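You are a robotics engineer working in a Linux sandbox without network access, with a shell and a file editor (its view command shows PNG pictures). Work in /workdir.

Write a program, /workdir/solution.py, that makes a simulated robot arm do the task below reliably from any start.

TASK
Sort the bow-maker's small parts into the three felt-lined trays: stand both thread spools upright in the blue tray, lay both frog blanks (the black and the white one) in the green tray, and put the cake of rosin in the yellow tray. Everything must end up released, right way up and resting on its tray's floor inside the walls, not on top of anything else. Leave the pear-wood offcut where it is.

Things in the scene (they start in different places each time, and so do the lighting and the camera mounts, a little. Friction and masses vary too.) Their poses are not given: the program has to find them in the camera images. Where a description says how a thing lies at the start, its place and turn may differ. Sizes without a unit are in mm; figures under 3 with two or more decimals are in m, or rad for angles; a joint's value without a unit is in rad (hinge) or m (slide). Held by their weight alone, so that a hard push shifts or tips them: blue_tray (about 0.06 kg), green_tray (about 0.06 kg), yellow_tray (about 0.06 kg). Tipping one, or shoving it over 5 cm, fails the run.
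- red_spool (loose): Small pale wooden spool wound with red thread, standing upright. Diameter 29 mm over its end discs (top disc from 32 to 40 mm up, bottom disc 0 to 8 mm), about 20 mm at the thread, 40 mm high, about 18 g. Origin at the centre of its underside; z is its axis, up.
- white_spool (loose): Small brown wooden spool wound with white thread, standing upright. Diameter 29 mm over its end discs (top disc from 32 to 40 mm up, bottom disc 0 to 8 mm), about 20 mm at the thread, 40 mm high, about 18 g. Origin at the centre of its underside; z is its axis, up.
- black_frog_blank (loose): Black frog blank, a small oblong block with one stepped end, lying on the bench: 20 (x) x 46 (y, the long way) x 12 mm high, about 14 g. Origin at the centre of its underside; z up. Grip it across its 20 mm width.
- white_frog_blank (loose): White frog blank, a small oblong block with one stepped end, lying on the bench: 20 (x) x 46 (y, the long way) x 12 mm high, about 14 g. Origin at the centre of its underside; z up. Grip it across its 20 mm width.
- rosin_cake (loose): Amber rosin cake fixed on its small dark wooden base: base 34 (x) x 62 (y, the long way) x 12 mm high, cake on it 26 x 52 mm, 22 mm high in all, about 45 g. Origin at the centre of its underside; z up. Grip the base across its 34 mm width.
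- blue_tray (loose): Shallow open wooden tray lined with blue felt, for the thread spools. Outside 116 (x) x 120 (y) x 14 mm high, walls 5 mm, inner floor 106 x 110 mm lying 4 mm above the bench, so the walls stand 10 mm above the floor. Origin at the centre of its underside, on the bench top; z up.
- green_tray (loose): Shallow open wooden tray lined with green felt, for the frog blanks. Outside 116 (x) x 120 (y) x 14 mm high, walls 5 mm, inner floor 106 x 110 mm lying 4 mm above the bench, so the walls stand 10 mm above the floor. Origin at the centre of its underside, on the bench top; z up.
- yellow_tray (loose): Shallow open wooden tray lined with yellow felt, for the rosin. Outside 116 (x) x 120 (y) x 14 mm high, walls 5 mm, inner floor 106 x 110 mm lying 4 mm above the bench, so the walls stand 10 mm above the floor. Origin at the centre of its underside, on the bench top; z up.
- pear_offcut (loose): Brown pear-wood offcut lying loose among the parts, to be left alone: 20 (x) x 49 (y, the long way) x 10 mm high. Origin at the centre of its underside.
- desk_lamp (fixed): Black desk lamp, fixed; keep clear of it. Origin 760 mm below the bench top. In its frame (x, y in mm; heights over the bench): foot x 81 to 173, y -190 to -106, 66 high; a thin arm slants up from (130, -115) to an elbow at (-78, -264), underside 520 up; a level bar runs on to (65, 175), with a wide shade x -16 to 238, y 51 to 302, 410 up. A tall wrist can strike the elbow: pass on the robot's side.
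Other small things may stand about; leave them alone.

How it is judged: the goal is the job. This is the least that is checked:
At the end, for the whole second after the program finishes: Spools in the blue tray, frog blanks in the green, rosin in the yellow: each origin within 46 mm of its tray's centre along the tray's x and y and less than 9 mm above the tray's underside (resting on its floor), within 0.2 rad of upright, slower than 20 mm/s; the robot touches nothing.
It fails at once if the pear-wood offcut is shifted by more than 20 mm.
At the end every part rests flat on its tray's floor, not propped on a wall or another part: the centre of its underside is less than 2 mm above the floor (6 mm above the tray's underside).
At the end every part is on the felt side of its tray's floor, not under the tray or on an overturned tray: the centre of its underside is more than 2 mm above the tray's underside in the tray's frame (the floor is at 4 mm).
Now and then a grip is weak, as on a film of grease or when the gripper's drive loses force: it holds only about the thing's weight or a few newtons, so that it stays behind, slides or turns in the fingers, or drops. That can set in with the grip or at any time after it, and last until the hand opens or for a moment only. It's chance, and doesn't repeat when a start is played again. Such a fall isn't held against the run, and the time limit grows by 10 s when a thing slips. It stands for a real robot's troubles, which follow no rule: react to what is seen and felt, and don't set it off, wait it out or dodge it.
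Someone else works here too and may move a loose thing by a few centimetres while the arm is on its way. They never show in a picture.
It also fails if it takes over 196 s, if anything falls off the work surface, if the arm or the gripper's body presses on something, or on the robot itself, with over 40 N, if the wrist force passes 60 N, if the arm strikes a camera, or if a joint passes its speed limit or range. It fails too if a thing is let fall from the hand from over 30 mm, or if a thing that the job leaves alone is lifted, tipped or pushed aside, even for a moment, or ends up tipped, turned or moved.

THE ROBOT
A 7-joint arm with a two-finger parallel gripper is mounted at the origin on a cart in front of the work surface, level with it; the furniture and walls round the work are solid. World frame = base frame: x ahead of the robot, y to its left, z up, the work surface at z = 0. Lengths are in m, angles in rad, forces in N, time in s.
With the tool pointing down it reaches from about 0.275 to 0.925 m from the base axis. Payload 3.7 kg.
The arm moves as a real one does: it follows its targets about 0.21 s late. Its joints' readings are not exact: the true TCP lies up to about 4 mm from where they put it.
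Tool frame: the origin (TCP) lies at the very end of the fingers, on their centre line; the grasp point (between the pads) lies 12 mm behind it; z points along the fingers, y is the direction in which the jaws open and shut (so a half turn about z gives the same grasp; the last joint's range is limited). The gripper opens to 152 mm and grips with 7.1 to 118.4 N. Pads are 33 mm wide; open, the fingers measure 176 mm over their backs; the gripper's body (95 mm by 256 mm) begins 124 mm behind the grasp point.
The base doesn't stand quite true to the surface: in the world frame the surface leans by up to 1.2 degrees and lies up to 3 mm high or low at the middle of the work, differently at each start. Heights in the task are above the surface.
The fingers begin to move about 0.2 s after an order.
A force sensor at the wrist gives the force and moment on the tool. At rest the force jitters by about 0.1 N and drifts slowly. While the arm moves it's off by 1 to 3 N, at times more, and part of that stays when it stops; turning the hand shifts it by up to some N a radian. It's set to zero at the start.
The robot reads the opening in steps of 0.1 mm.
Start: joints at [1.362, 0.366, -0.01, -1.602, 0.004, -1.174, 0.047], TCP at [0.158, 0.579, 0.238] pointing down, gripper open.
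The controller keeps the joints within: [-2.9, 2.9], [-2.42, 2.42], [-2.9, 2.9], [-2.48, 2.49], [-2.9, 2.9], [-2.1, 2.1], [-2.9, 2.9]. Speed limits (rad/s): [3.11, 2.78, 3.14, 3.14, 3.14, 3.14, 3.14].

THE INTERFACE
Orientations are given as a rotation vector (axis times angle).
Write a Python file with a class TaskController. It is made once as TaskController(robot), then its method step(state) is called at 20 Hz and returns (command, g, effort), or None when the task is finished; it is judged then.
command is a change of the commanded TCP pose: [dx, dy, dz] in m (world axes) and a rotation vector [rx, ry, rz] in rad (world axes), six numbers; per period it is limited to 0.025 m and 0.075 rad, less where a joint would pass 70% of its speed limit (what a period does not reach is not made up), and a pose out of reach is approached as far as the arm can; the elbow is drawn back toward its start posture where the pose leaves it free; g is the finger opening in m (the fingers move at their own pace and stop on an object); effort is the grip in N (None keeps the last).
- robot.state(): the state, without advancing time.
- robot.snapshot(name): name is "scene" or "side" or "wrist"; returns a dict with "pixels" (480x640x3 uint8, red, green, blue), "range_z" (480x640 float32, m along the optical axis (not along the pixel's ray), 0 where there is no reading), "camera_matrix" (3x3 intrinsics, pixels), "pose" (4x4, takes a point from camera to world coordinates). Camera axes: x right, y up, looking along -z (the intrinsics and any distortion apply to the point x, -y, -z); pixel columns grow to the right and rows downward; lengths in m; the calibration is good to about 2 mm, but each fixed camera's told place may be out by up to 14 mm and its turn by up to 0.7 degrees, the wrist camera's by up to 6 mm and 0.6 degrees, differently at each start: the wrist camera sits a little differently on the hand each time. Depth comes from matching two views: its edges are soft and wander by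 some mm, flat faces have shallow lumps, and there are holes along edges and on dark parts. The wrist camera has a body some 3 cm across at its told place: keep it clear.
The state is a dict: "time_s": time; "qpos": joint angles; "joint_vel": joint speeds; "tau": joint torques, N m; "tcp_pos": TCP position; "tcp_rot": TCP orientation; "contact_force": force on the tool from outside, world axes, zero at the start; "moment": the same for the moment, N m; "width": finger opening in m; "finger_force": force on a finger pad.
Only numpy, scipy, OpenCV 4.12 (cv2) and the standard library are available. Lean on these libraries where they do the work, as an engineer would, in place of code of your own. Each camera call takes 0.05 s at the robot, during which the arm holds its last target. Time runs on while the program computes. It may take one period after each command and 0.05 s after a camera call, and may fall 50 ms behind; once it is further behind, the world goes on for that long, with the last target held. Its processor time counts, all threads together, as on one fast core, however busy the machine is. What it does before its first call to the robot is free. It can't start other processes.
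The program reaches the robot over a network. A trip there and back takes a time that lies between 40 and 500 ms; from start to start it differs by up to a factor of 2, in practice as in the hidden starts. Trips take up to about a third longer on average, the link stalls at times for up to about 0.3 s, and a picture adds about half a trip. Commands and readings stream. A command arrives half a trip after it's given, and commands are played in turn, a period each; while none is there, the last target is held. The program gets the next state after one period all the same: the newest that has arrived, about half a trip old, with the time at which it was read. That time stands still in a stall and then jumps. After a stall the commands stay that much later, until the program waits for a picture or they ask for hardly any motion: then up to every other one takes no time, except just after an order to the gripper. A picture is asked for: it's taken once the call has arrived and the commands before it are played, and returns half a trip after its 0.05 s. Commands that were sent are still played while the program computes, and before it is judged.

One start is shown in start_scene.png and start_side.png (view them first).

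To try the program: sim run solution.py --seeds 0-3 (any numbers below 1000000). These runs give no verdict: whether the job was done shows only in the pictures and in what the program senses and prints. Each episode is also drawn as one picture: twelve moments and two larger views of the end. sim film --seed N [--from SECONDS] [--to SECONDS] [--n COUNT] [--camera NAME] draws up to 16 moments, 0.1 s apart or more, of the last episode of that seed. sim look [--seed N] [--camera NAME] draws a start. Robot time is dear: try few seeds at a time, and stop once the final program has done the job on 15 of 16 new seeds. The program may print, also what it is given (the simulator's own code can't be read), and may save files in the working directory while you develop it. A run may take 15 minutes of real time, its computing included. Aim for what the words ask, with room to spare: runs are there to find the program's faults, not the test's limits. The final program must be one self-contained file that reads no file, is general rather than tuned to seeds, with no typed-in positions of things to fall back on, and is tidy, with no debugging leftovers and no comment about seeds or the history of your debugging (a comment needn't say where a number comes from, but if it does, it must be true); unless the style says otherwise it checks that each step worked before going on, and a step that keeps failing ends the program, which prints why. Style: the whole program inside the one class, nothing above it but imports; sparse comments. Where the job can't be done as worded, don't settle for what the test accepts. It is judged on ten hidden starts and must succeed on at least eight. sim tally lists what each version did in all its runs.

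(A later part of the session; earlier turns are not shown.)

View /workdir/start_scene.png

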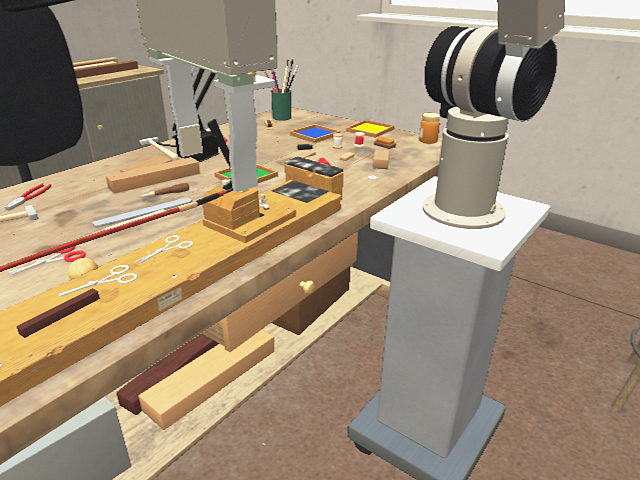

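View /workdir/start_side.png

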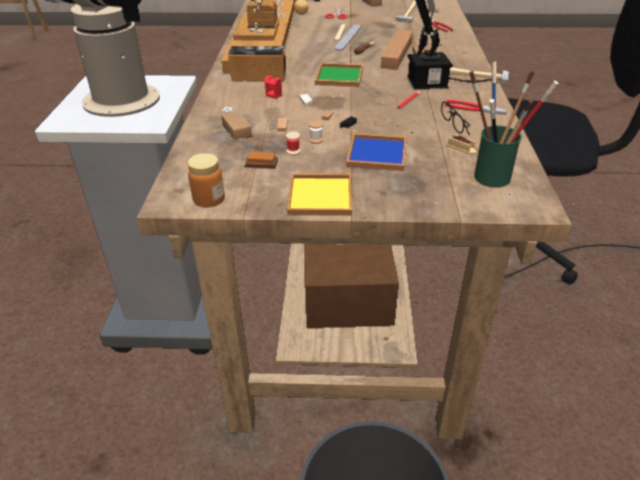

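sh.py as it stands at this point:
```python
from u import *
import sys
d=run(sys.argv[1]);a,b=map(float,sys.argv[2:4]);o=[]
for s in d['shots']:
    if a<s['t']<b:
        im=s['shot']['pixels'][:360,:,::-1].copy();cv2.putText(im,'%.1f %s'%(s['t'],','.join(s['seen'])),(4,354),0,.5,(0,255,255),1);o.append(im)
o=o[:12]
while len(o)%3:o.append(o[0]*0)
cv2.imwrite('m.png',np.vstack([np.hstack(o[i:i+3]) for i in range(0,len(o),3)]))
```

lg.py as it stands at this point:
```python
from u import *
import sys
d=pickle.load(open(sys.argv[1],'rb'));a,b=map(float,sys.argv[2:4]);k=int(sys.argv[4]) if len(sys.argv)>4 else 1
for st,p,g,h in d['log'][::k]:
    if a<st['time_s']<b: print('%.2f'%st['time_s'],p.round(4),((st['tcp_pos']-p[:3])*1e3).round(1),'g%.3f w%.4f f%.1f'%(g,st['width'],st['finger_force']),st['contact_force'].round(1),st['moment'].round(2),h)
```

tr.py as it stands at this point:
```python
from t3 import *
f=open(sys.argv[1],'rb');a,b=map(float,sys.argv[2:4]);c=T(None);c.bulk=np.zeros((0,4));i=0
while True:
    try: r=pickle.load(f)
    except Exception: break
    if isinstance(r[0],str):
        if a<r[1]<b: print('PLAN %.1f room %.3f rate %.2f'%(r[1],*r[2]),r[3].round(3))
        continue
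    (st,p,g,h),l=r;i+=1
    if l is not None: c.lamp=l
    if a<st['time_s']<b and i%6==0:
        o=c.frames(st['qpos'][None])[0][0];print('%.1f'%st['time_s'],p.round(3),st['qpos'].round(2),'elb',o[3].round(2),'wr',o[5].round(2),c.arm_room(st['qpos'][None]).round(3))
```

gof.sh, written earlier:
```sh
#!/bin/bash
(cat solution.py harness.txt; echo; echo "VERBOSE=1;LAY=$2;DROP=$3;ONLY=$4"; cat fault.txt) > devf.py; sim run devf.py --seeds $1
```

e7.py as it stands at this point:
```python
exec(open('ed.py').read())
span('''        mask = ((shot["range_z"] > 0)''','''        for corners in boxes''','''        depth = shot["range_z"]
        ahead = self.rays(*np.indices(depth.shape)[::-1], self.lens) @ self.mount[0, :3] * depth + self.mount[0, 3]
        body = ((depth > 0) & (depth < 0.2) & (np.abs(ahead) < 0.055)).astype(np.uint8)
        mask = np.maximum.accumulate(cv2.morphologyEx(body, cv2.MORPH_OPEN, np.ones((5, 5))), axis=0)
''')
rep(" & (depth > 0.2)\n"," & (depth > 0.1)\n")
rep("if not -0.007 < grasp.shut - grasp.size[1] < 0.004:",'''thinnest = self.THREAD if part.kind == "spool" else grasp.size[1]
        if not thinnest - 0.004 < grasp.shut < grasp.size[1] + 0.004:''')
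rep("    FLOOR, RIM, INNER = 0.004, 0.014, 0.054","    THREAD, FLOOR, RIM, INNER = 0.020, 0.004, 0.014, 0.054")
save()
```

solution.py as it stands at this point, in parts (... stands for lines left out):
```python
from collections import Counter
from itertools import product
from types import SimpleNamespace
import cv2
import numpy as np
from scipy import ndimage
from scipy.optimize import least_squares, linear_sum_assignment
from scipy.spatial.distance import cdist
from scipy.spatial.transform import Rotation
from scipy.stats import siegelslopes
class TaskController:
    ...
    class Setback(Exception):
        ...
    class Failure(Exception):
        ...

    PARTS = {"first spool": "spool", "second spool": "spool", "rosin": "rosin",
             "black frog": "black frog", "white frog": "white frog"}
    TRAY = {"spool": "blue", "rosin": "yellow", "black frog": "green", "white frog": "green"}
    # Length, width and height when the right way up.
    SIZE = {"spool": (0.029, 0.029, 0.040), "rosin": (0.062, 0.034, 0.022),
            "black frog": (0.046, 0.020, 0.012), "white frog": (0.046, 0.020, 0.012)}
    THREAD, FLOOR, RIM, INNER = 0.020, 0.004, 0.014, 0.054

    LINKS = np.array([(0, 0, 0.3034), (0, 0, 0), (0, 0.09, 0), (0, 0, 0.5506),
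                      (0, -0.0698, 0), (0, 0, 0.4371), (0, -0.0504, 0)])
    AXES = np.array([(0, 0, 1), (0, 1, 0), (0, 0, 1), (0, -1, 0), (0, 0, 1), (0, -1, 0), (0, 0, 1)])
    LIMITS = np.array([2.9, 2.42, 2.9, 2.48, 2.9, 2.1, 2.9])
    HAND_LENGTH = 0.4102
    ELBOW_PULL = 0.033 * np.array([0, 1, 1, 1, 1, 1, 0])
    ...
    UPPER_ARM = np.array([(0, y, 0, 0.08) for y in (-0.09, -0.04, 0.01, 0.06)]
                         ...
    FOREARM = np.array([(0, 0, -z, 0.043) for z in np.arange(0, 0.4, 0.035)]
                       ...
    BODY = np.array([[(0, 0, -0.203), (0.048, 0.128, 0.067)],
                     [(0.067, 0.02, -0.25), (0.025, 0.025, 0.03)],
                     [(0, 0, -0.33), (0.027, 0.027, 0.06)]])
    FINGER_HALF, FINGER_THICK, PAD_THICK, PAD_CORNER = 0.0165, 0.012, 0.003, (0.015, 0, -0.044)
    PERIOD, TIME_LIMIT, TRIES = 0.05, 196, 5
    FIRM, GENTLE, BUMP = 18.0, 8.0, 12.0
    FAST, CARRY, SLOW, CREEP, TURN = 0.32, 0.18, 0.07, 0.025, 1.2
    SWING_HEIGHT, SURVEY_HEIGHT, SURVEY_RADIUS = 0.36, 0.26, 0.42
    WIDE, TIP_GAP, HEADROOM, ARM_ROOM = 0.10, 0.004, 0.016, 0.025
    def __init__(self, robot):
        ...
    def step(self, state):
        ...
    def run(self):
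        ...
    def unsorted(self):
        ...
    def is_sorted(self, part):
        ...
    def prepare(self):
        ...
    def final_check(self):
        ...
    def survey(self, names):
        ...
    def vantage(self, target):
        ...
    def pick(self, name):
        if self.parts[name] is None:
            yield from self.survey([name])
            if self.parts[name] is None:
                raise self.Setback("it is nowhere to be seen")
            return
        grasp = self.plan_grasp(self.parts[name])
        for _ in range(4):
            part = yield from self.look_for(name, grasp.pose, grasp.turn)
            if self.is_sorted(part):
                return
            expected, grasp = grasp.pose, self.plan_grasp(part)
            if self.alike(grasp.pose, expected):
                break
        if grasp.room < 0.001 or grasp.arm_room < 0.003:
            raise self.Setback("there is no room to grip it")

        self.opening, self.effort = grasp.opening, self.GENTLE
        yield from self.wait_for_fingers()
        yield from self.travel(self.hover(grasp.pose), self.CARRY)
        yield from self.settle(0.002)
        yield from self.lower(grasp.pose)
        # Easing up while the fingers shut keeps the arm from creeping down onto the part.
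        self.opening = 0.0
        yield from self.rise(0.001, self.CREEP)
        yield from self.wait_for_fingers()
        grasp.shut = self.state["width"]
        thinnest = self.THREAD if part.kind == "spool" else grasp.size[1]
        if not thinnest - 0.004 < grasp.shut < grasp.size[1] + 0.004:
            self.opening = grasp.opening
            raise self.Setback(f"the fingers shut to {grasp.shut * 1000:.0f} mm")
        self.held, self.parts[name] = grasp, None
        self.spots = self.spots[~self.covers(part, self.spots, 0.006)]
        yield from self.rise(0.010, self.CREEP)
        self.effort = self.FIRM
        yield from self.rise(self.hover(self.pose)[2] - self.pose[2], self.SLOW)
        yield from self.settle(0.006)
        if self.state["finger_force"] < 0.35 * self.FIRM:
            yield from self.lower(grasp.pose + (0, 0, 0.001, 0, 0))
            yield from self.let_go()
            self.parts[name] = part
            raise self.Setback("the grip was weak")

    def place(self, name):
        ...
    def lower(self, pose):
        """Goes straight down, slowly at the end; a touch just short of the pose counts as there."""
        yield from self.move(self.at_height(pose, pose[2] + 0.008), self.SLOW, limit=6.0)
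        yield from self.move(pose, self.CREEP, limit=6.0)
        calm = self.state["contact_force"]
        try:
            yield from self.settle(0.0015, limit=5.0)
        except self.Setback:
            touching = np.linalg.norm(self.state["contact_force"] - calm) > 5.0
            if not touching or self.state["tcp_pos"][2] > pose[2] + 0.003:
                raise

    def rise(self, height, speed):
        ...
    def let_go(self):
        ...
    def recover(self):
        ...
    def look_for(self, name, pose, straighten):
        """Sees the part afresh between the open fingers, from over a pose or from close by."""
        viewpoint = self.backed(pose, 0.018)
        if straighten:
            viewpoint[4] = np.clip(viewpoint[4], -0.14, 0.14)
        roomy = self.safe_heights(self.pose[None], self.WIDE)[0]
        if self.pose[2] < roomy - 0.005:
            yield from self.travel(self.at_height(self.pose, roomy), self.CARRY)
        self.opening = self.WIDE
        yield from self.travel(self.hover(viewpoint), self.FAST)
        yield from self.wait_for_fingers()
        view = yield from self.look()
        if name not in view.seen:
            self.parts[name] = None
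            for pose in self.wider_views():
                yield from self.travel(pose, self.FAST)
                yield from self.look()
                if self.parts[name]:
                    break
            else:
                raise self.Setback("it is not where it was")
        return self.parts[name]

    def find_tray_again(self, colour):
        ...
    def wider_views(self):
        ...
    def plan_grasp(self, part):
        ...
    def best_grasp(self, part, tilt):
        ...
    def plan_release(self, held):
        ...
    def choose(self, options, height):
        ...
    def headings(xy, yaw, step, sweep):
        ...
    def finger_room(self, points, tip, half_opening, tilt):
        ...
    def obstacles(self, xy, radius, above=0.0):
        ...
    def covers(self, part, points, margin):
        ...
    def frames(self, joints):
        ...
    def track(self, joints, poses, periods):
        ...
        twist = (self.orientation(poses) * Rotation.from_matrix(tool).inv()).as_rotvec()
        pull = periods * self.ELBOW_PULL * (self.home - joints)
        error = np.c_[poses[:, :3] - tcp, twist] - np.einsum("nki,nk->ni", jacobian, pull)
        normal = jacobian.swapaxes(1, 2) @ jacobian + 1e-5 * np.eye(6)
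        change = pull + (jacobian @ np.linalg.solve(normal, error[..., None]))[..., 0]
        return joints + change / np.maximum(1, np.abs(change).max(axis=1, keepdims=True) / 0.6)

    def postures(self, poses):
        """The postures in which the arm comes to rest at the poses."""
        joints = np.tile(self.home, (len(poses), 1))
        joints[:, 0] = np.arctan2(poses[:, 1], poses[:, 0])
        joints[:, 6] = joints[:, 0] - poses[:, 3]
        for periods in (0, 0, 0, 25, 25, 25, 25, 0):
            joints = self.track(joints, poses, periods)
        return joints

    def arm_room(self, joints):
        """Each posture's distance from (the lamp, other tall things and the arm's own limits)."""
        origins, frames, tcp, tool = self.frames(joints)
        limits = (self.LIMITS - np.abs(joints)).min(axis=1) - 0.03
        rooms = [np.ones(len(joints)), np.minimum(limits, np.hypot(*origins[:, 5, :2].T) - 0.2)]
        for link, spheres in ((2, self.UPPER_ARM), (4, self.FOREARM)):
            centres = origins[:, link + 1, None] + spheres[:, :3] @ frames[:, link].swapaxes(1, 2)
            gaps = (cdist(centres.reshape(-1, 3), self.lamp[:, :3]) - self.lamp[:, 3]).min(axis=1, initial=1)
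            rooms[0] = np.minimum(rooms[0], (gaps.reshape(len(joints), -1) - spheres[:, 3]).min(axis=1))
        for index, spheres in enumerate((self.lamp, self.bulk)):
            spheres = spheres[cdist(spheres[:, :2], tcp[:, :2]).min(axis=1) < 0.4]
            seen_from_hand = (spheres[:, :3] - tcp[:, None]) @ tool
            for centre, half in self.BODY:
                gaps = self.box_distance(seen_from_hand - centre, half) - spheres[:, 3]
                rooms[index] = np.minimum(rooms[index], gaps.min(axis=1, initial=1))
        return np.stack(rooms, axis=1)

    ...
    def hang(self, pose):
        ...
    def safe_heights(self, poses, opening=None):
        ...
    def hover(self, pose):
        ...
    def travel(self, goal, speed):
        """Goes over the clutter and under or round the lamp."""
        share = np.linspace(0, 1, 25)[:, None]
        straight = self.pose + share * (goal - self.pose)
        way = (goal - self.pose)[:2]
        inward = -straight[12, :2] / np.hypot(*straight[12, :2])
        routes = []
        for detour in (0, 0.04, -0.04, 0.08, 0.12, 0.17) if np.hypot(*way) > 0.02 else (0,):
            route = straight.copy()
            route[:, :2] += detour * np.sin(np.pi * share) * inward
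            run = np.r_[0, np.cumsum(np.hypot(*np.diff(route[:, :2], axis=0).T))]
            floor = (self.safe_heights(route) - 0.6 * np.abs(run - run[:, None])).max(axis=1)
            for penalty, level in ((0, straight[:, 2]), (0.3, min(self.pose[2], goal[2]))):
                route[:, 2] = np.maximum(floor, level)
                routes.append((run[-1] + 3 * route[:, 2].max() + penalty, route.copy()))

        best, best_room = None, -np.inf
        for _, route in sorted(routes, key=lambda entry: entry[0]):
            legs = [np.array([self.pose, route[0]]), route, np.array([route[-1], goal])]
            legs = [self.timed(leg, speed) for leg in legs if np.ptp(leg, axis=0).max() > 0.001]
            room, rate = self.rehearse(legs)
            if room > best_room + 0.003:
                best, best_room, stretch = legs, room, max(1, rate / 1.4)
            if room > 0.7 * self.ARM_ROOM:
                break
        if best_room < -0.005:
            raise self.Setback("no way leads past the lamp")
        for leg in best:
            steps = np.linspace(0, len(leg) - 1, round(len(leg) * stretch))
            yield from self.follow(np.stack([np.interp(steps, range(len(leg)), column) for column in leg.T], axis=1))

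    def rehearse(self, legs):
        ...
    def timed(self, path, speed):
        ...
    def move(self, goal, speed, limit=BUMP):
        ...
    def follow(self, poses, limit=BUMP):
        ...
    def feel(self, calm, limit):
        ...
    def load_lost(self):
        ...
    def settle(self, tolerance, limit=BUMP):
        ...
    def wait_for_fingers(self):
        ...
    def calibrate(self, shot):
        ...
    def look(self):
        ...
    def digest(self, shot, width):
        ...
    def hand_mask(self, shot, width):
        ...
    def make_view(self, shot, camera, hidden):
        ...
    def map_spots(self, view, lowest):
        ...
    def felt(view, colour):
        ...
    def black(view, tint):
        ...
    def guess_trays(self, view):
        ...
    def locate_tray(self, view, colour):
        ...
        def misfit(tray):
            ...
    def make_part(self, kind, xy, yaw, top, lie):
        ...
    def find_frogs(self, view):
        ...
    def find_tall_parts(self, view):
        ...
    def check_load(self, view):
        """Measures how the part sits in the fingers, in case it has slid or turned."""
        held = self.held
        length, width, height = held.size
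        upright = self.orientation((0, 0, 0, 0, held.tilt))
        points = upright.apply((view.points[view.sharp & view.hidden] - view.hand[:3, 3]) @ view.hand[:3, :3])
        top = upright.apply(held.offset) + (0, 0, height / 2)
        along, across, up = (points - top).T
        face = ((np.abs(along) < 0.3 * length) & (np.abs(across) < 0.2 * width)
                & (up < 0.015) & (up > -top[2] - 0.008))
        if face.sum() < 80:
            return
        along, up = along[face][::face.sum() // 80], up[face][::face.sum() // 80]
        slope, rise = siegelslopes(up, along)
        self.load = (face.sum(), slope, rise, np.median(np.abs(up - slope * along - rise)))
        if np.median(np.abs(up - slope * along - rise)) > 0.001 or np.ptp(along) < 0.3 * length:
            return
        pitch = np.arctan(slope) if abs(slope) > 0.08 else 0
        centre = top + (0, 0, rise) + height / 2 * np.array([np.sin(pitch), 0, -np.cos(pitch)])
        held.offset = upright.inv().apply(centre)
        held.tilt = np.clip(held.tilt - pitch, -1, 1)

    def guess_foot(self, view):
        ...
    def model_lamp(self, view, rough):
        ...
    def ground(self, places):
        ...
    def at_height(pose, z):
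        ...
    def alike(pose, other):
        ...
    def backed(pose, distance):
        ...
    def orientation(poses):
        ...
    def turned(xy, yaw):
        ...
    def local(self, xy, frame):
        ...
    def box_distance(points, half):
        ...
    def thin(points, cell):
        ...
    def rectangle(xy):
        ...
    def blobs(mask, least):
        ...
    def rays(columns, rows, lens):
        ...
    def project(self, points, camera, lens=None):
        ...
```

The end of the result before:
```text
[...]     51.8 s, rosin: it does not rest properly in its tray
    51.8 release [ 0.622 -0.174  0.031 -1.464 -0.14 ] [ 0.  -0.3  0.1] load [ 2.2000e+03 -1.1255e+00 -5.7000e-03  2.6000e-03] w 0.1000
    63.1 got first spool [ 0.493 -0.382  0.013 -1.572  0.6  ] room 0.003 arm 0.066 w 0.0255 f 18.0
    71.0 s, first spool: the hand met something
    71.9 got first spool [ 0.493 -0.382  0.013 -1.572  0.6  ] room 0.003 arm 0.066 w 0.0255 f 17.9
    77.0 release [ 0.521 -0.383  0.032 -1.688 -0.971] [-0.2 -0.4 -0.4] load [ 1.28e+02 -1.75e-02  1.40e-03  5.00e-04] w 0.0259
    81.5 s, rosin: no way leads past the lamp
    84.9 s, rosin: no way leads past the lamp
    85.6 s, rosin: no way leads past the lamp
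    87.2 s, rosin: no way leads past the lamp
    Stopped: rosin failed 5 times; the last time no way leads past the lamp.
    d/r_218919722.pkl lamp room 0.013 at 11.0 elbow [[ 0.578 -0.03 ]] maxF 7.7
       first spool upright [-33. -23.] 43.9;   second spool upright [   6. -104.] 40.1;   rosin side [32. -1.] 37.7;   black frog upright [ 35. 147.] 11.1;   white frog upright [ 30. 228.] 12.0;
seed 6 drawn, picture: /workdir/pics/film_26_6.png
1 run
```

```bash
cd /workdir; python3 sh.py d/r_218919722.pkl 20 90; python3 lg.py d/r_218919722.pkl 69.5 72 3 | cut -c1-130; python3 tr.py d/r_218919722.trace 80 83 | grep PLAN; python3 tr.py d/r_218760389.trace 8 8.7 | grep PLAN
```

View /workdir/m.png

```text
69.56 [ 0.5145 -0.4383  0.0709 -1.7049 -0.9708] [0.1 1.4 0.1] g0.000 w0.0255 f18.0 [-0.6 -0.4 -0.5] [-1.87  0.23  0.06] True
69.71 [ 0.5145 -0.4383  0.0658 -1.7049 -0.9708] [0.1 0.6 5.6] g0.000 w0.0259 f7.9 [-0.4  0.2 -0.3] [-1.84  0.22  0.04] True
69.86 [ 0.5145 -0.4383  0.0558 -1.7049 -0.9708] [ 0.2  0.5 15.8] g0.000 w0.0259 f8.0 [-0.3 -0.  -0.4] [-1.83  0.21  0.03] True
70.01 [ 0.5145 -0.4383  0.0458 -1.7049 -0.9708] [-0.4  0.6 24.3] g0.000 w0.0259 f8.0 [-0.   0.1  0.6] [-1.78  0.2   0.03] True
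70.16 [ 0.5145 -0.4383  0.0407 -1.7049 -0.9708] [-0.8  0.7 21.5] g0.000 w0.0259 f8.0 [-0.3 -0.5  0.5] [-1.81  0.2   0.05] True
70.31 [ 0.5145 -0.4383  0.0402 -1.7049 -0.9708] [-0.1  0.3 11.4] g0.000 w0.0259 f8.0 [-0.3 -0.2 -0.3] [-1.85  0.22  0.03] True
70.46 [ 0.5145 -0.4383  0.0377 -1.7049 -0.9708] [0.2 0.1 6.5] g0.000 w0.0259 f8.0 [-0.4 -0.8 -1.1] [-1.88  0.24  0.04] True
70.61 [ 0.5145 -0.4383  0.0343 -1.7049 -0.9708] [ 0.5 -0.3  7.6] g0.000 w0.0259 f8.0 [-0.4 -0.2 -0.1] [-1.83  0.22  0.05] True
70.76 [ 0.5145 -0.4383  0.0326 -1.7049 -0.9708] [ 0.8 -0.7  7.6] g0.000 w0.0259 f8.0 [-0.3 -0.2 -0. ] [-1.81  0.22  0.06] True
70.91 [ 0.5145 -0.4383  0.0326 -1.7049 -0.9708] [ 0.8 -0.7  4.5] g0.000 w0.0259 f8.0 [-0.5 -0.3 -0.4] [-1.83  0.23  0.05] True
71.06 [ 0.5145 -0.4383  0.0335 -1.7049 -0.9708] [ 0.7 -0.2  1.9] g0.000 w0.0259 f8.3 [-1.6 -0.7  6.6] [-0.37  0.08  0.29] True
71.21 [ 0.5145 -0.4383  0.0406 -1.7049 -0.9708] [ 0.6 -0.2 -5.4] g0.000 w0.0255 f18.2 [-1.2 -0.6  7.2] [-0.23  0.02  0.25] True
71.36 [ 0.5145 -0.4383  0.0502 -1.7049 -0.9708] [  0.5  -0.1 -15.1] g0.000 w0.0255 f18.4 [-1.4 -0.7  6.4] [-0.46  0.04  0.2 ] True
71.51 [ 0.5145 -0.4383  0.0598 -1.7049 -0.9708] [  0.3   0.7 -24.6] g0.000 w0.0255 f18.1 [-0.8 -0.4  3. ] [-1.2   0.13  0.12] True
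71.66 [ 0.5145 -0.4383  0.0685 -1.7049 -0.9708] [  0.5   0.7 -30. ] g0.000 w0.0255 f17.9 [ 0.8  0.1 -2.1] [-2.03  0.18 -0.05] True
71.81 [ 0.5145 -0.4383  0.0711 -1.7049 -0.9708] [ -0.7  -0.5 -19.7] g0.000 w0.0255 f17.9 [ 0.1 -0.6 -0.5] [-1.82  0.22  0.03] True
71.96 [ 0.5148 -0.4359  0.0711 -1.7049 -0.9708] [-0.7 -3.  -7.6] g0.000 w0.0255 f17.9 [-0.1 -0.3  0.1] [-1.77  0.2   0.04] True
PLAN 81.5 room -0.069 rate 0.73 [ 0.621 -0.169  0.058 -1.466  0.14 ]
PLAN 81.5 room -0.069 rate 0.70 [ 0.621 -0.169  0.058 -1.466  0.14 ]
PLAN 81.5 room -0.069 rate 0.77 [ 0.621 -0.169  0.058 -1.466  0.14 ]
PLAN 81.5 room -0.069 rate 0.80 [ 0.621 -0.169  0.058 -1.466  0.14 ]
PLAN 81.5 room -0.069 rate 0.83 [ 0.621 -0.169  0.058 -1.466  0.14 ]
PLAN 81.5 room -0.069 rate 0.90 [ 0.621 -0.169  0.058 -1.466  0.14 ]
PLAN 81.5 room -0.069 rate 0.74 [ 0.621 -0.169  0.058 -1.466  0.14 ]
PLAN 81.5 room -0.069 rate 0.71 [ 0.621 -0.169  0.058 -1.466  0.14 ]
PLAN 81.5 room -0.069 rate 0.77 [ 0.621 -0.169  0.058 -1.466  0.14 ]
PLAN 81.5 room -0.069 rate 0.80 [ 0.621 -0.169  0.058 -1.466  0.14 ]
PLAN 81.5 room -0.069 rate 0.83 [ 0.621 -0.169  0.058 -1.466  0.14 ]
PLAN 81.5 room -0.069 rate 0.91 [ 0.621 -0.169  0.058 -1.466  0.14 ]
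PLAN 82.0 room -0.085 rate 2.34 [ 0.356 -0.299  0.26  -0.698  0.45 ]
PLAN 82.0 room -0.086 rate 2.76 [ 0.356 -0.299  0.26  -0.698  0.45 ]
PLAN 82.0 room -0.084 rate 2.01 [ 0.356 -0.299  0.26  -0.698  0.45 ]
PLAN 82.0 room -0.087 rate 3.27 [ 0.356 -0.299  0.26  -0.698  0.45 ]
PLAN 82.0 room -0.087 rate 3.79 [ 0.356 -0.299  0.26  -0.698  0.45 ]
PLAN 82.0 room -0.107 rate 4.00 [ 0.356 -0.299  0.26  -0.698  0.45 ]
PLAN 82.0 room 0.081 rate 0.99 [ 0.356 -0.299  0.26  -0.698  0.45 ]
PLAN 8.4 room -0.013 rate 1.06 [ 0.518 -0.199  0.061 -1.388  0.14 ]
PLAN 8.4 room -0.013 rate 1.12 [ 0.518 -0.199  0.061 -1.388  0.14 ]
PLAN 8.4 room -0.012 rate 0.99 [ 0.518 -0.199  0.061 -1.388  0.14 ]
PLAN 8.4 room -0.012 rate 1.04 [ 0.518 -0.199  0.061 -1.388  0.14 ]
PLAN 8.4 room -0.011 rate 1.13 [ 0.518 -0.199  0.061 -1.388  0.14 ]
PLAN 8.4 room -0.010 rate 1.22 [ 0.518 -0.199  0.061 -1.388  0.14 ]
PLAN 8.4 room -0.009 rate 0.83 [ 0.518 -0.199  0.061 -1.388  0.14 ]
PLAN 8.4 room -0.008 rate 0.86 [ 0.518 -0.199  0.061 -1.388  0.14 ]
PLAN 8.4 room -0.024 rate 0.92 [ 0.518 -0.199  0.061 -1.388  0.14 ]
PLAN 8.4 room -0.007 rate 0.95 [ 0.518 -0.199  0.061 -1.388  0.14 ]
PLAN 8.4 room -0.005 rate 1.05 [ 0.518 -0.199  0.061 -1.388  0.14 ]
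PLAN 8.4 room -0.002 rate 1.12 [ 0.518 -0.199  0.061 -1.388  0.14 ]
```

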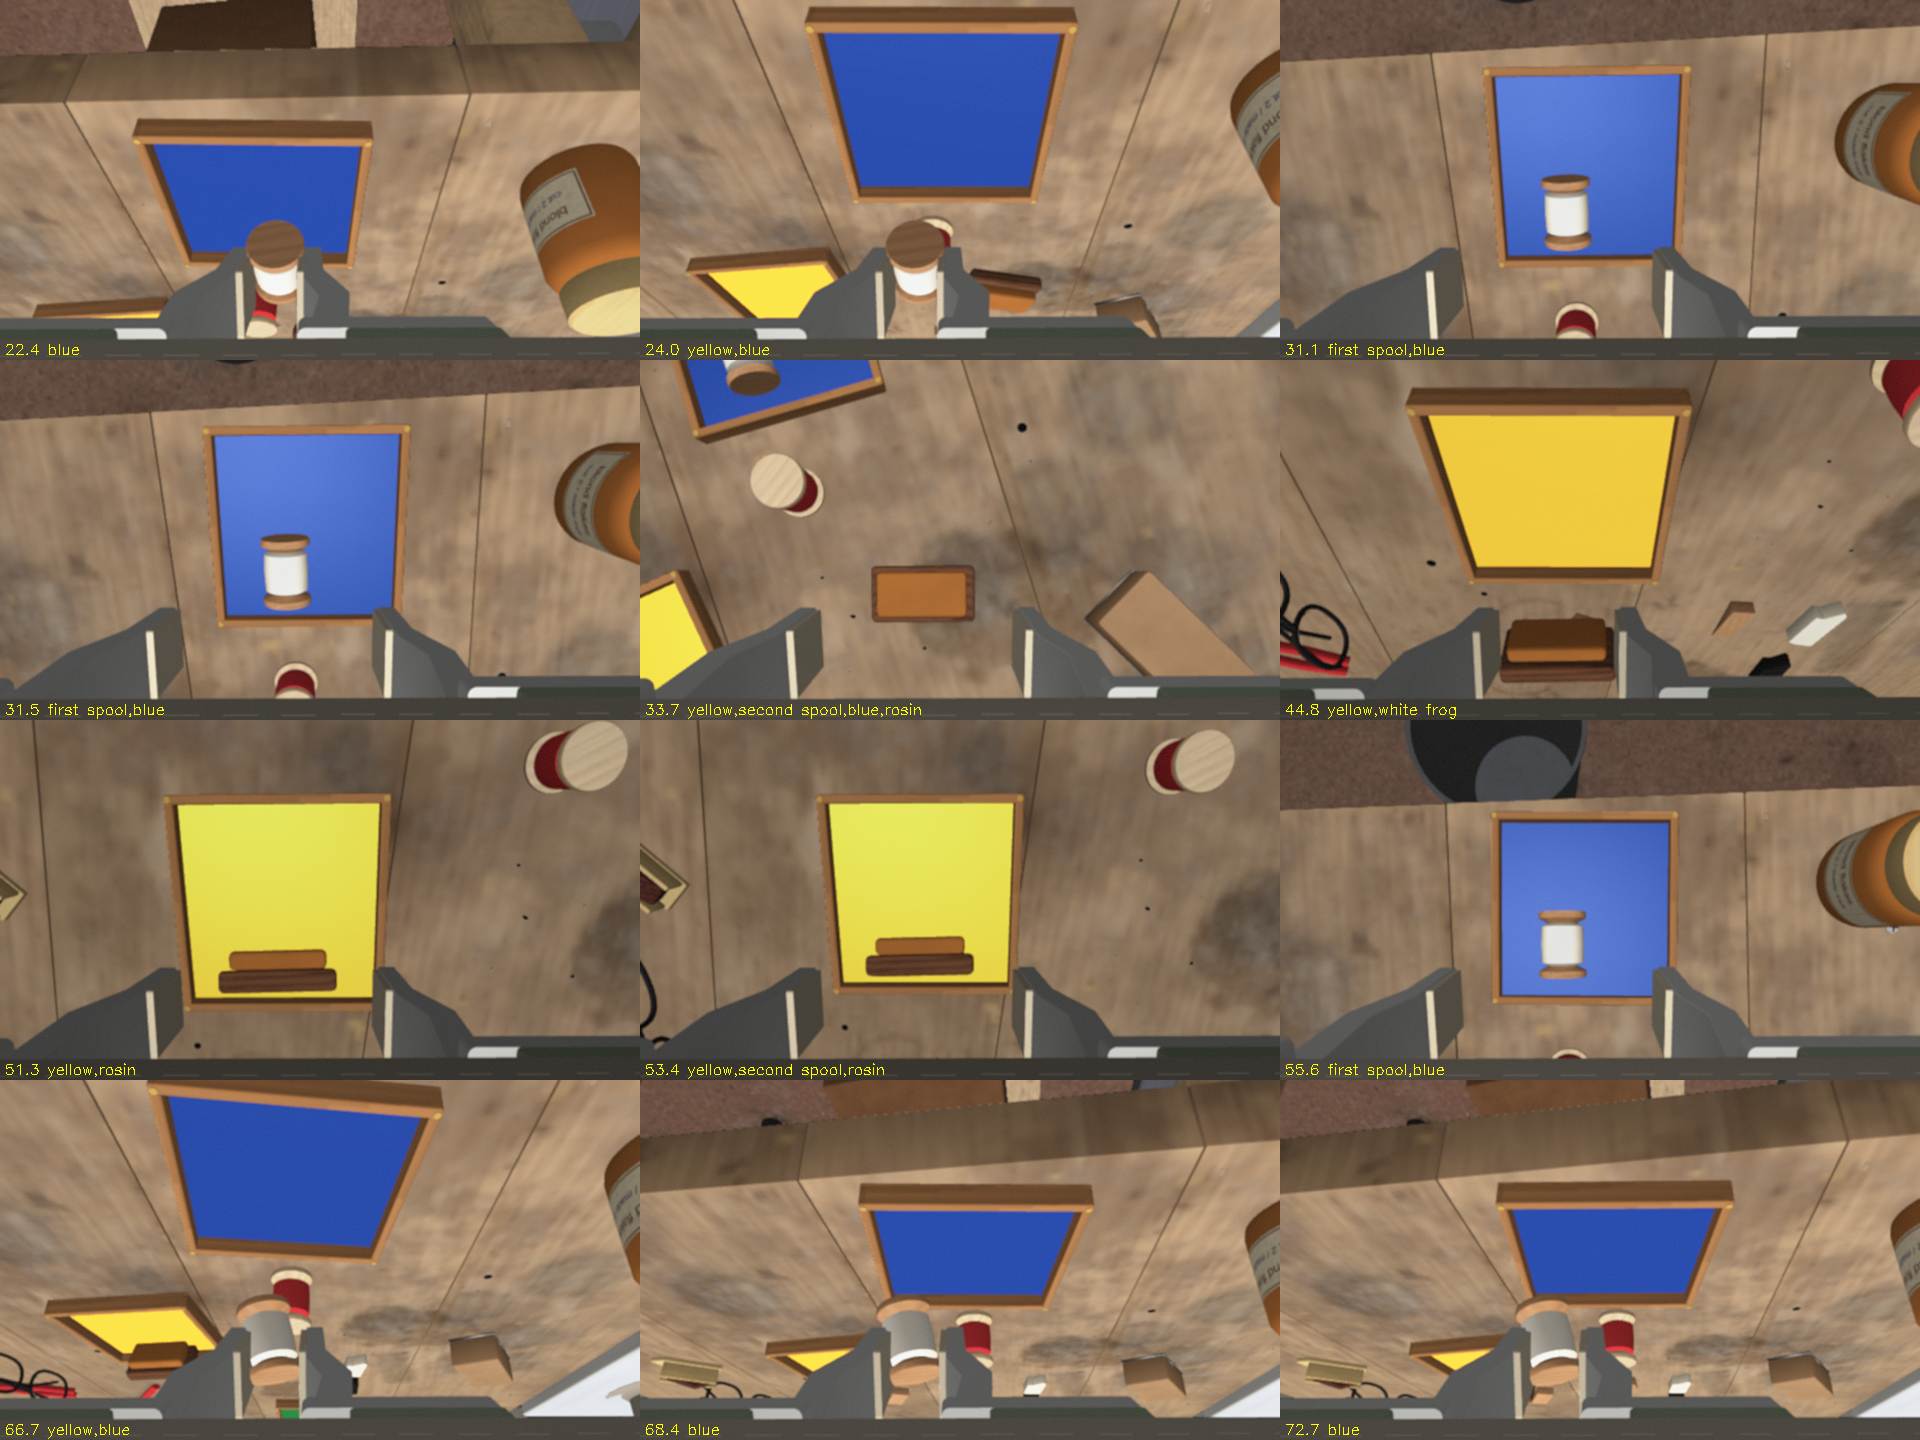

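```bash
cd /workdir; cat > e9.py <<'E'
exec(open('ed.py').read())
span('    def postures(self','    def arm_room','''    def postures(self, poses):
        """The postures in which the arm would arrive at the poses from where it is."""
        joints = np.tile(self.state["qpos"], (len(poses), 1))
        for share in np.linspace(0.1, 1, 10):
            joints = self.track(joints, self.pose + share * (poses - self.pose), 4)
        return self.track(joints, poses, 0)

''')
rep('''            viewpoint[4] = np.clip(viewpoint[4], -0.14, 0.14)
''','''            viewpoint = self.choose([
                SimpleNamespace(pose=self.backed(np.array([*pose[:3], yaw, tilt]), 0.018),
                                merit=-0.01 * abs(tilt) - 0.002 * abs(yaw - pose[3]))
                for yaw in self.headings(pose[:2], pose[3], np.pi / 4, 2.7)
                for tilt in (0, 0.14, -0.14, 0.27, -0.27)], 0.04).pose
''')
rep("pose[2] + 0.003:\n                raise","pose[2] + 0.0045:\n                raise")
save()
E
python3 e9.py; ./gof.sh 6 "{'rosin':1}" "{}" "['rosin']" & sleep 1; cp devf.py devf1.py; wait;  ./gof.sh 11 "{'white frog':1}" "{}" "['white frog']"
```

```text
seed 6: ran (39.89 s, 1.62 s of it while the program computed)
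  peaks (forces smoothed over 0.04 s; joint_speed as a share of its limit): {'wrist_N': 3.04, 'joint_speed': 0.33}
  printed:
    19.7 got rosin [ 0.441 -0.223  0.018 -1.868  0.785] room 0.012 arm 0.039 w 0.0611 f 18.0
    29.1 release [ 0.626 -0.213  0.029 -1.462 -0.14 ] [-0.1 -0.5 -0.8] load [ 8.21e+02 -3.36e-02 -2.00e-04  6.00e-04] w 0.0616
    Done: every part was seen resting in its tray.
    d/r_219130185.pkl lamp room -0.009 at 33.2 elbow [[ 0.581 -0.036]] maxF 3.8
       first spool upright [  -9. -103.] 40.0;   second spool upright [ -35. -184.] 40.2;   rosin upright [23. -1.] 26.4;   black frog upright [ 33. 148.] 11.0;   white frog upright [ 29. 226.] 11.3;
seed 6 drawn, picture: /workdir/pics/film_27_6.png
1 run
seed 11: ran (84.01 s, 2.3 s of it while the program computed)
  peaks (forces smoothed over 0.04 s; joint_speed as a share of its limit): {'wrist_N': 3.0, 'joint_speed': 0.42}
  printed:
    20.1 got white frog [ 0.571 -0.12   0.011  1.389  0.785] room 0.008 arm 0.085 w 0.0438 f 18.0
    28.9 release [ 0.547 -0.374  0.014 -1.671 -0.606] [ 0.2 -0.1  0.1] load [ 2.380e+02 -1.818e-01  3.000e-04  5.000e-04] w 0.0444
    32.8 s, white frog: it does not rest properly in its tray
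    41.1 got white frog [ 0.545 -0.363  0.016 -1.632  0.785] room 0.004 arm 0.037 w 0.0438 f 18.0
    47.7 release [ 0.548 -0.367  0.017 -1.673 -0.785] [-0.3  0.   0.1] load [ 2.76e+02  2.30e-03 -5.00e-04  2.00e-04] w 0.0444
    52.2 s, white frog: it does not rest properly in its tray
    59.4 s, white frog: the fingers shut to 41 mm
    59.4 release [ 0.548 -0.371  0.017 -1.627  0.785] [-0.1  0.5  0. ] load [ 2.76e+02  2.30e-03 -5.00e-04  2.00e-04] w 0.0408
    70.4 s, white frog: the fingers shut to 40 mm
    70.4 release [ 0.546 -0.371  0.017 -1.625  0.785] [0.1 0.2 0.6] load [ 2.76e+02  2.30e-03 -5.00e-04  2.00e-04] w 0.0403
    82.6 s, white frog: the fingers shut to 41 mm
    Stopped: white frog failed 5 times; the last time the fingers shut to 41 mm.
    d/r_219189669.pkl lamp room 0.022 at 56.0 elbow [[ 0.573 -0.022]] maxF 3.3
       first spool upright [ 70. 106.] 40.1;   second spool upright [ 63. 384.] 40.4;   rosin upright [  1. 197.] 22.6;   black frog upright [  13. -144.] 11.3;   white frog over [ -2. -25.] 15.5;
seed 11 drawn, picture: /workdir/pics/film_28_11.png
1 run
```

```bash
cd /workdir; python3 tr.py d/r_219130185.trace 29 34.5 | cut -c1-170; python3 sh.py d/r_219130185.pkl 12 36
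```

View /workdir/m.png

```text
29.1 [ 0.626 -0.213  0.03  -1.462 -0.14 ] [-0.42  0.69  0.09 -1.59  0.08 -0.93  1.06] elb [ 0.36 -0.06  0.73] wr [ 0.65 -0.22  0.44] [[0.078 0.489]]
29.4 [ 0.626 -0.213  0.031 -1.462 -0.14 ] [-0.42  0.69  0.09 -1.59  0.09 -0.93  1.06] elb [ 0.36 -0.06  0.73] wr [ 0.65 -0.22  0.44] [[0.078 0.489]]
29.7 [ 0.626 -0.213  0.034 -1.462 -0.14 ] [-0.42  0.69  0.09 -1.59  0.09 -0.93  1.06] elb [ 0.36 -0.06  0.73] wr [ 0.65 -0.22  0.44] [[0.078 0.489]]
30.0 [ 0.626 -0.213  0.04  -1.462 -0.14 ] [-0.41  0.69  0.09 -1.59  0.09 -0.94  1.06] elb [ 0.36 -0.06  0.73] wr [ 0.65 -0.22  0.44] [[0.077 0.489]]
30.3 [ 0.626 -0.213  0.043 -1.462 -0.14 ] [-0.41  0.68  0.09 -1.59  0.09 -0.95  1.06] elb [ 0.35 -0.06  0.73] wr [ 0.65 -0.22  0.45] [[0.076 0.488]]
30.6 [ 0.626 -0.213  0.05  -1.462 -0.14 ] [-0.41  0.67  0.09 -1.58  0.09 -0.95  1.06] elb [ 0.35 -0.06  0.73] wr [ 0.65 -0.22  0.45] [[0.077 0.489]]
PLAN 30.8 room 0.064 rate 0.22 [ 0.624 -0.195  0.031 -1.462 -0.14 ]
30.9 [ 0.624 -0.197  0.033 -1.462 -0.14 ] [-0.41  0.67  0.09 -1.57  0.09 -0.96  1.07] elb [ 0.35 -0.05  0.74] wr [ 0.65 -0.22  0.46] [[0.076 0.489]]
31.2 [ 0.624 -0.195  0.031 -1.462 -0.14 ] [-0.4   0.67  0.09 -1.59  0.09 -0.94  1.07] elb [ 0.35 -0.05  0.74] wr [ 0.65 -0.21  0.46] [[0.067 0.486]]
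31.5 [ 0.624 -0.195  0.031 -1.462 -0.14 ] [-0.39  0.67  0.08 -1.61  0.09 -0.92  1.08] elb [ 0.35 -0.05  0.73] wr [ 0.65 -0.2   0.45] [[0.062 0.481]]
PLAN 32.1 room -0.097 rate 2.56 [ 0.44  -0.152  0.26  -0.332  0.45 ]
PLAN 32.1 room -0.094 rate 2.22 [ 0.44  -0.152  0.26  -0.332  0.45 ]
PLAN 32.1 room -0.094 rate 1.81 [ 0.44  -0.152  0.26  -0.332  0.45 ]
PLAN 32.1 room -0.099 rate 2.58 [ 0.44  -0.152  0.26  -0.332  0.45 ]
PLAN 32.1 room -0.099 rate 2.99 [ 0.44  -0.152  0.26  -0.332  0.45 ]
PLAN 32.1 room -0.102 rate 3.67 [ 0.44  -0.152  0.26  -0.332  0.45 ]
PLAN 32.1 room -0.043 rate 1.02 [ 0.44  -0.152  0.26  -0.332  0.45 ]
PLAN 32.1 room -0.030 rate 1.07 [ 0.44  -0.152  0.26  -0.332  0.45 ]
PLAN 32.1 room -0.054 rate 0.91 [ 0.44  -0.152  0.26  -0.332  0.45 ]
PLAN 32.1 room -0.018 rate 1.10 [ 0.44  -0.152  0.26  -0.332  0.45 ]
PLAN 32.1 room -0.011 rate 1.08 [ 0.44  -0.152  0.26  -0.332  0.45 ]
PLAN 32.1 room -0.003 rate 1.04 [ 0.44  -0.152  0.26  -0.332  0.45 ]
32.2 [ 0.624 -0.195  0.043 -1.462 -0.14 ] [-0.39  0.68  0.08 -1.61  0.09 -0.92  1.08] elb [ 0.35 -0.05  0.73] wr [ 0.65 -0.2   0.44] [[0.063 0.481]]
32.5 [ 0.593 -0.186  0.057 -1.412 -0.114] [-0.39  0.68  0.08 -1.61  0.09 -0.93  1.08] elb [ 0.35 -0.05  0.73] wr [ 0.65 -0.2   0.44] [[0.063 0.481]]
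32.8 [ 0.517 -0.163  0.068 -1.282 -0.046] [-0.37  0.62  0.07 -1.66  0.09 -0.92  1.06] elb [ 0.33 -0.03  0.75] wr [ 0.63 -0.19  0.46] [[0.039 0.459]]
33.1 [ 0.447 -0.142  0.096 -1.143  0.026] [-0.32  0.5   0.04 -1.85  0.05 -0.82  1.  ] elb [0.28 0.   0.79] wr [ 0.56 -0.14  0.48] [[-0.008  0.377]]
33.4 [ 0.388 -0.125  0.129 -0.978  0.113] [-0.24  0.35 -0.   -2.05 -0.   -0.75  0.95] elb [0.2  0.04 0.82] wr [ 0.48 -0.09  0.5 ] [[0.021 0.285]]
33.7 [ 0.36  -0.119  0.171 -0.773  0.22 ] [-0.14  0.17 -0.04 -2.22 -0.09 -0.7   0.92] elb [0.11 0.08 0.85] wr [ 0.39 -0.05  0.53] [[0.096 0.191]]
34.0 [ 0.381 -0.129  0.213 -0.563  0.329] [-0.05 -0.01 -0.05 -2.33 -0.19 -0.69  0.87] elb [-0.    0.09  0.85] wr [ 0.31 -0.01  0.56] [[0.117 0.11 ]]
34.3 [ 0.426 -0.147  0.251 -0.378  0.426] [-0.01 -0.13 -0.08 -2.35 -0.25 -0.68  0.71] elb [-0.07  0.09  0.85] wr [ 0.27 -0.01  0.59] [[0.142 0.069]]
```

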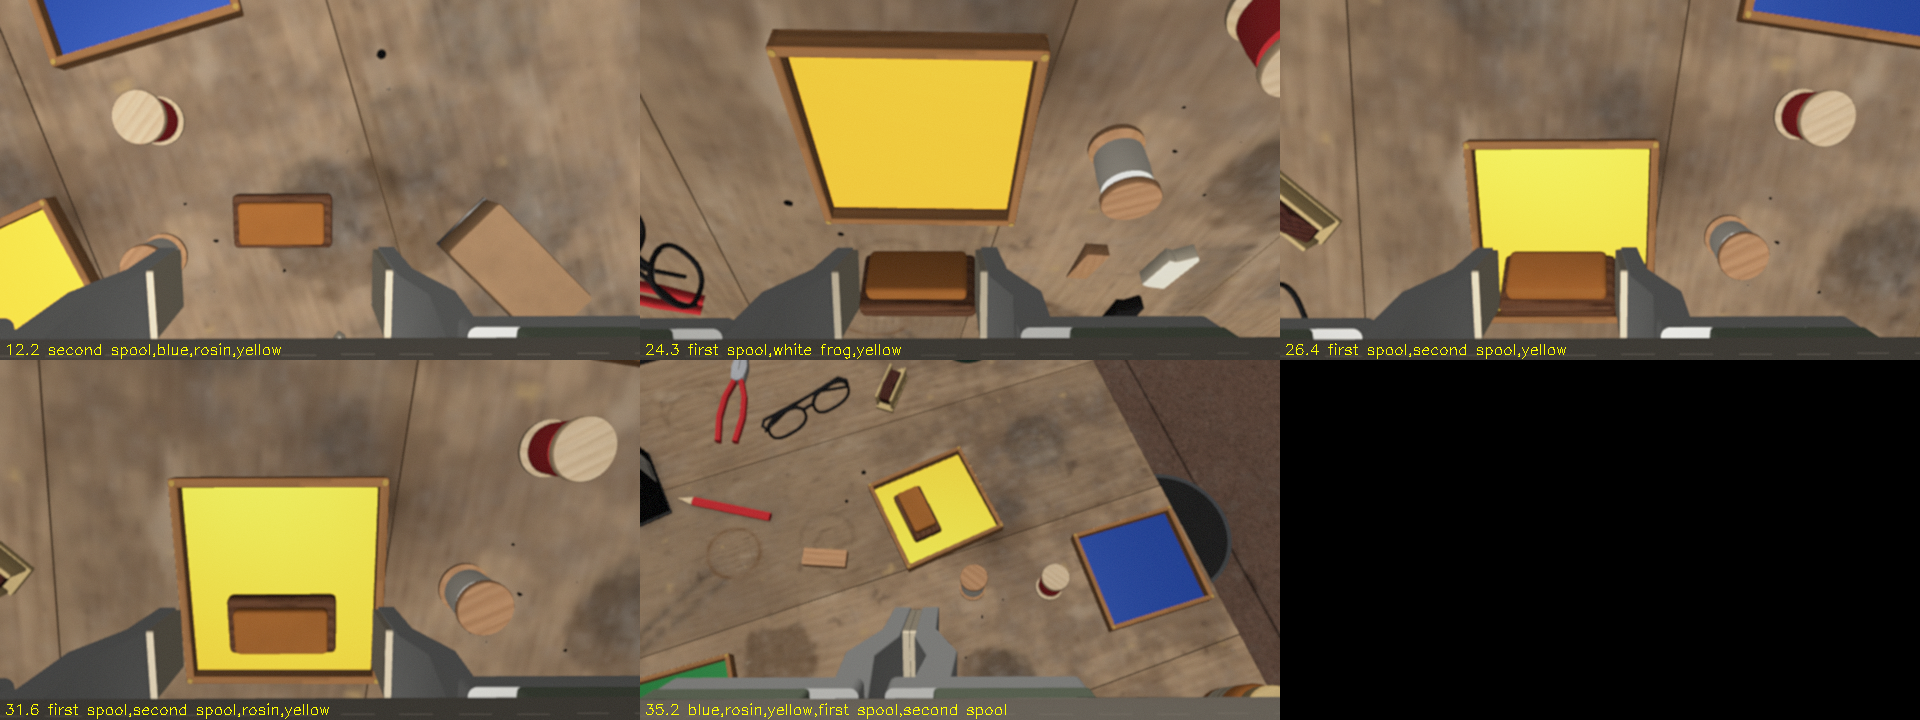

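```bash
cd /workdir; cat > e10.py <<'E'
exec(open('ed.py').read())
span('''        share = np.linspace(0, 1, 25)[:, None]''','''        best, best_room = None''','''        share = np.linspace(0, 1, 25)[:, None]
        straight = self.pose + share * (goal - self.pose)
        low = min(self.pose[2], goal[2])
        climb = straight[:, 2] - low
        levels = [low + climb] + ([low + climb ** 3 / climb.max() ** 2, low] if climb.max() > 0.01 else [])
        detours = [(0, 0)]
        if np.hypot(*(goal - self.pose)[:2]) > 0.03:
            detours += list(product((0, -0.05, -0.1, -0.16), (0, -0.07, 0.07)))[1:]
        routes = []
        for detour in detours:
            route = straight.copy()
            route[:, :2] += np.sin(np.pi * share) * self.turned(np.array(detour), np.arctan2(*straight[12, 1::-1]))
            run = np.r_[0, np.cumsum(np.hypot(*np.diff(route[:, :2], axis=0).T))]
            floor = (self.safe_heights(route) - 0.6 * np.abs(run - run[:, None])).max(axis=1)
            for rank, level in enumerate(levels):
                route[:, 2] = np.maximum(floor, level)
                routes.append((run[-1] + 3 * route[:, 2].max() + (0, 0.02, 0.7)[rank], route.copy()))

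''')
span('''        thinnest = self.THREAD''','''            self.opening = grasp.opening
            raise''','''        # A spool may be caught by its thread, a frog blank short of its pointed end.
        thinnest = (0.55 if part.kind == "spool" else 0.8) * grasp.size[1]
        if not thinnest < grasp.shut < grasp.size[1] + 0.004:
''')
rep("THREAD, FLOOR, RIM, INNER = 0.020, 0.004","FLOOR, RIM, INNER = 0.004")
rep('''or np.ptp(along) < 0.3 * length:
            return
''','''or np.ptp(along) < 0.3 * length:
            return
        if held.turn and abs(slope) > 0.5:
            return
''')
save()
E
python3 e10.py; ALL="['first spool','second spool','rosin','black frog','white frog']"; ./gof.sh 12-13 "{}" "{'first spool':1.0,'rosin':1.2,'black frog':1.3}" "$ALL" | grep -v -e ' got ' -e picture
```

```text
seed 12: ran (117.73 s, 6.83 s of it while the program computed)
  peaks (forces smoothed over 0.04 s; joint_speed as a share of its limit): {'wrist_N': 15.6, 'joint_speed': 0.43}
  printed:
    18.2 s, first spool: it slipped from the fingers
    18.2 release [ 0.453 -0.214  0.049  0.318  0.   ] [0.4 0.2 0.5] load 0 w 0.0163
    31.9 release [ 0.521 -0.344  0.013 -0.092  0.   ] [-0.1 -0.1 -0.2] load [ 9.29e+02  1.40e-03 -1.10e-03  2.00e-04] w 0.0263
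    45.0 s, rosin: it slipped from the fingers
    45.0 release [ 0.451  0.105  0.033 -0.042  0.   ] [-0.4 -0.4 -0. ] load [ 9.29e+02  1.40e-03 -1.10e-03  2.00e-04] w 0.0161
    61.8 s, black frog: it slipped from the fingers
    61.8 release [ 0.612 -0.205  0.039 -0.111  0.14 ] [ 0.9  0.3 -0. ] load [ 9.29e+02  1.40e-03 -1.10e-03  2.00e-04] w 0.0044
    80.0 release [ 0.626 -0.175  0.015  1.454  0.14 ] [-0.5  0.1 -0.1] load [ 8.46e+02 -5.60e-03 -1.50e-03  2.00e-04] w 0.0198
    91.1 s, first spool: there is no room to grip it
    104.5 release [0.496 0.124 0.008 0.009 0.   ] [-0.2  0.1 -0.3] load [ 1.928e+03 -5.000e-03 -6.000e-04  2.000e-04] w 0.0620
    113.3 s, first spool: there is no room to grip it
    114.8 s, first spool: there is no room to grip it
    116.1 s, first spool: there is no room to grip it
    Stopped: first spool failed 5 times; the last time there is no room to grip it.
    d/r_219392983.pkl lamp room 0.017 at 109.9 elbow [[ 0.57  -0.016]] maxF 17.2
       first spool side [238.  34.] 26.3;   second spool upright [ 14. -24.] 44.4;   rosin upright [10.  1.] 26.4;   black frog upright [-30.  15.] 15.5;   white frog upright [15.  1.] 15.4;
seed 13: ran (128.03 s, 9.22 s of it while the program computed)
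  peaks (forces smoothed over 0.04 s; joint_speed as a share of its limit): {'wrist_N': 16.12, 'joint_speed': 0.38}; upsets: ['red_spool was moved 32 mm at 7.8 s']
  printed:
    21.4 s, first spool: it slipped from the fingers
    21.4 release [ 0.504 -0.398  0.043 -0.057  0.   ] [ 0.3  0.6 -0.8] load 0 w 0.0093
    40.6 release [ 0.47  -0.397  0.005 -0.071  0.   ] [ 0.3  0.2 -0.1] load [ 9.37e+02 -2.90e-03 -3.00e-04  2.00e-04] w 0.0255
    55.4 s, rosin: it slipped from the fingers
    55.4 release [0.463 0.064 0.034 0.577 0.   ] [ 0.6 -0.4 -1. ] load [ 9.37e+02 -2.90e-03 -3.00e-04  2.00e-04] w 0.0246
    70.4 s, black frog: it slipped from the fingers
    70.4 release [ 0.619 -0.247  0.03  -0.159  0.   ] [0.2 0.2 0.2] load [ 9.37e+02 -2.90e-03 -3.00e-04  2.00e-04] w 0.0004
    86.1 release [ 0.64  -0.219  0.004 -0.145  0.   ] [ 0.3  0.2 -0.1] load [ 8.08e+02 -2.55e-02 -1.30e-03  2.00e-04] w 0.0200
    93.1 s, first spool: there is no room to grip it
    108.6 release [ 0.483  0.118  0.019  1.615 -0.228] [ 0.4  0.1 -0.5] load [ 1.661e+03 -6.300e-03  0.000e+00  2.000e-04] w 0.0259
    115.0 s, black frog: there is no room to grip it
    116.8 s, first spool: there is no room to grip it
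    119.1 s, black frog: there is no room to grip it
    121.7 s, first spool: there is no room to grip it
    123.7 s, black frog: there is no room to grip it
    126.1 s, first spool: there is no room to grip it
    Stopped: first spool failed 5 times; the last time there is no room to grip it.
    d/r_219392870.pkl lamp room 0.017 at 113.7 elbow [[ 0.582 -0.027]] maxF 16.1
       first spool side [ 110. -107.] 23.9;   second spool upright [-15.  25.] 44.5;   rosin upright [-0.  2.] 26.5;   black frog over [-3. 47.] 21.5;   white frog upright [-19. -15.] 15.5;
2 run
```

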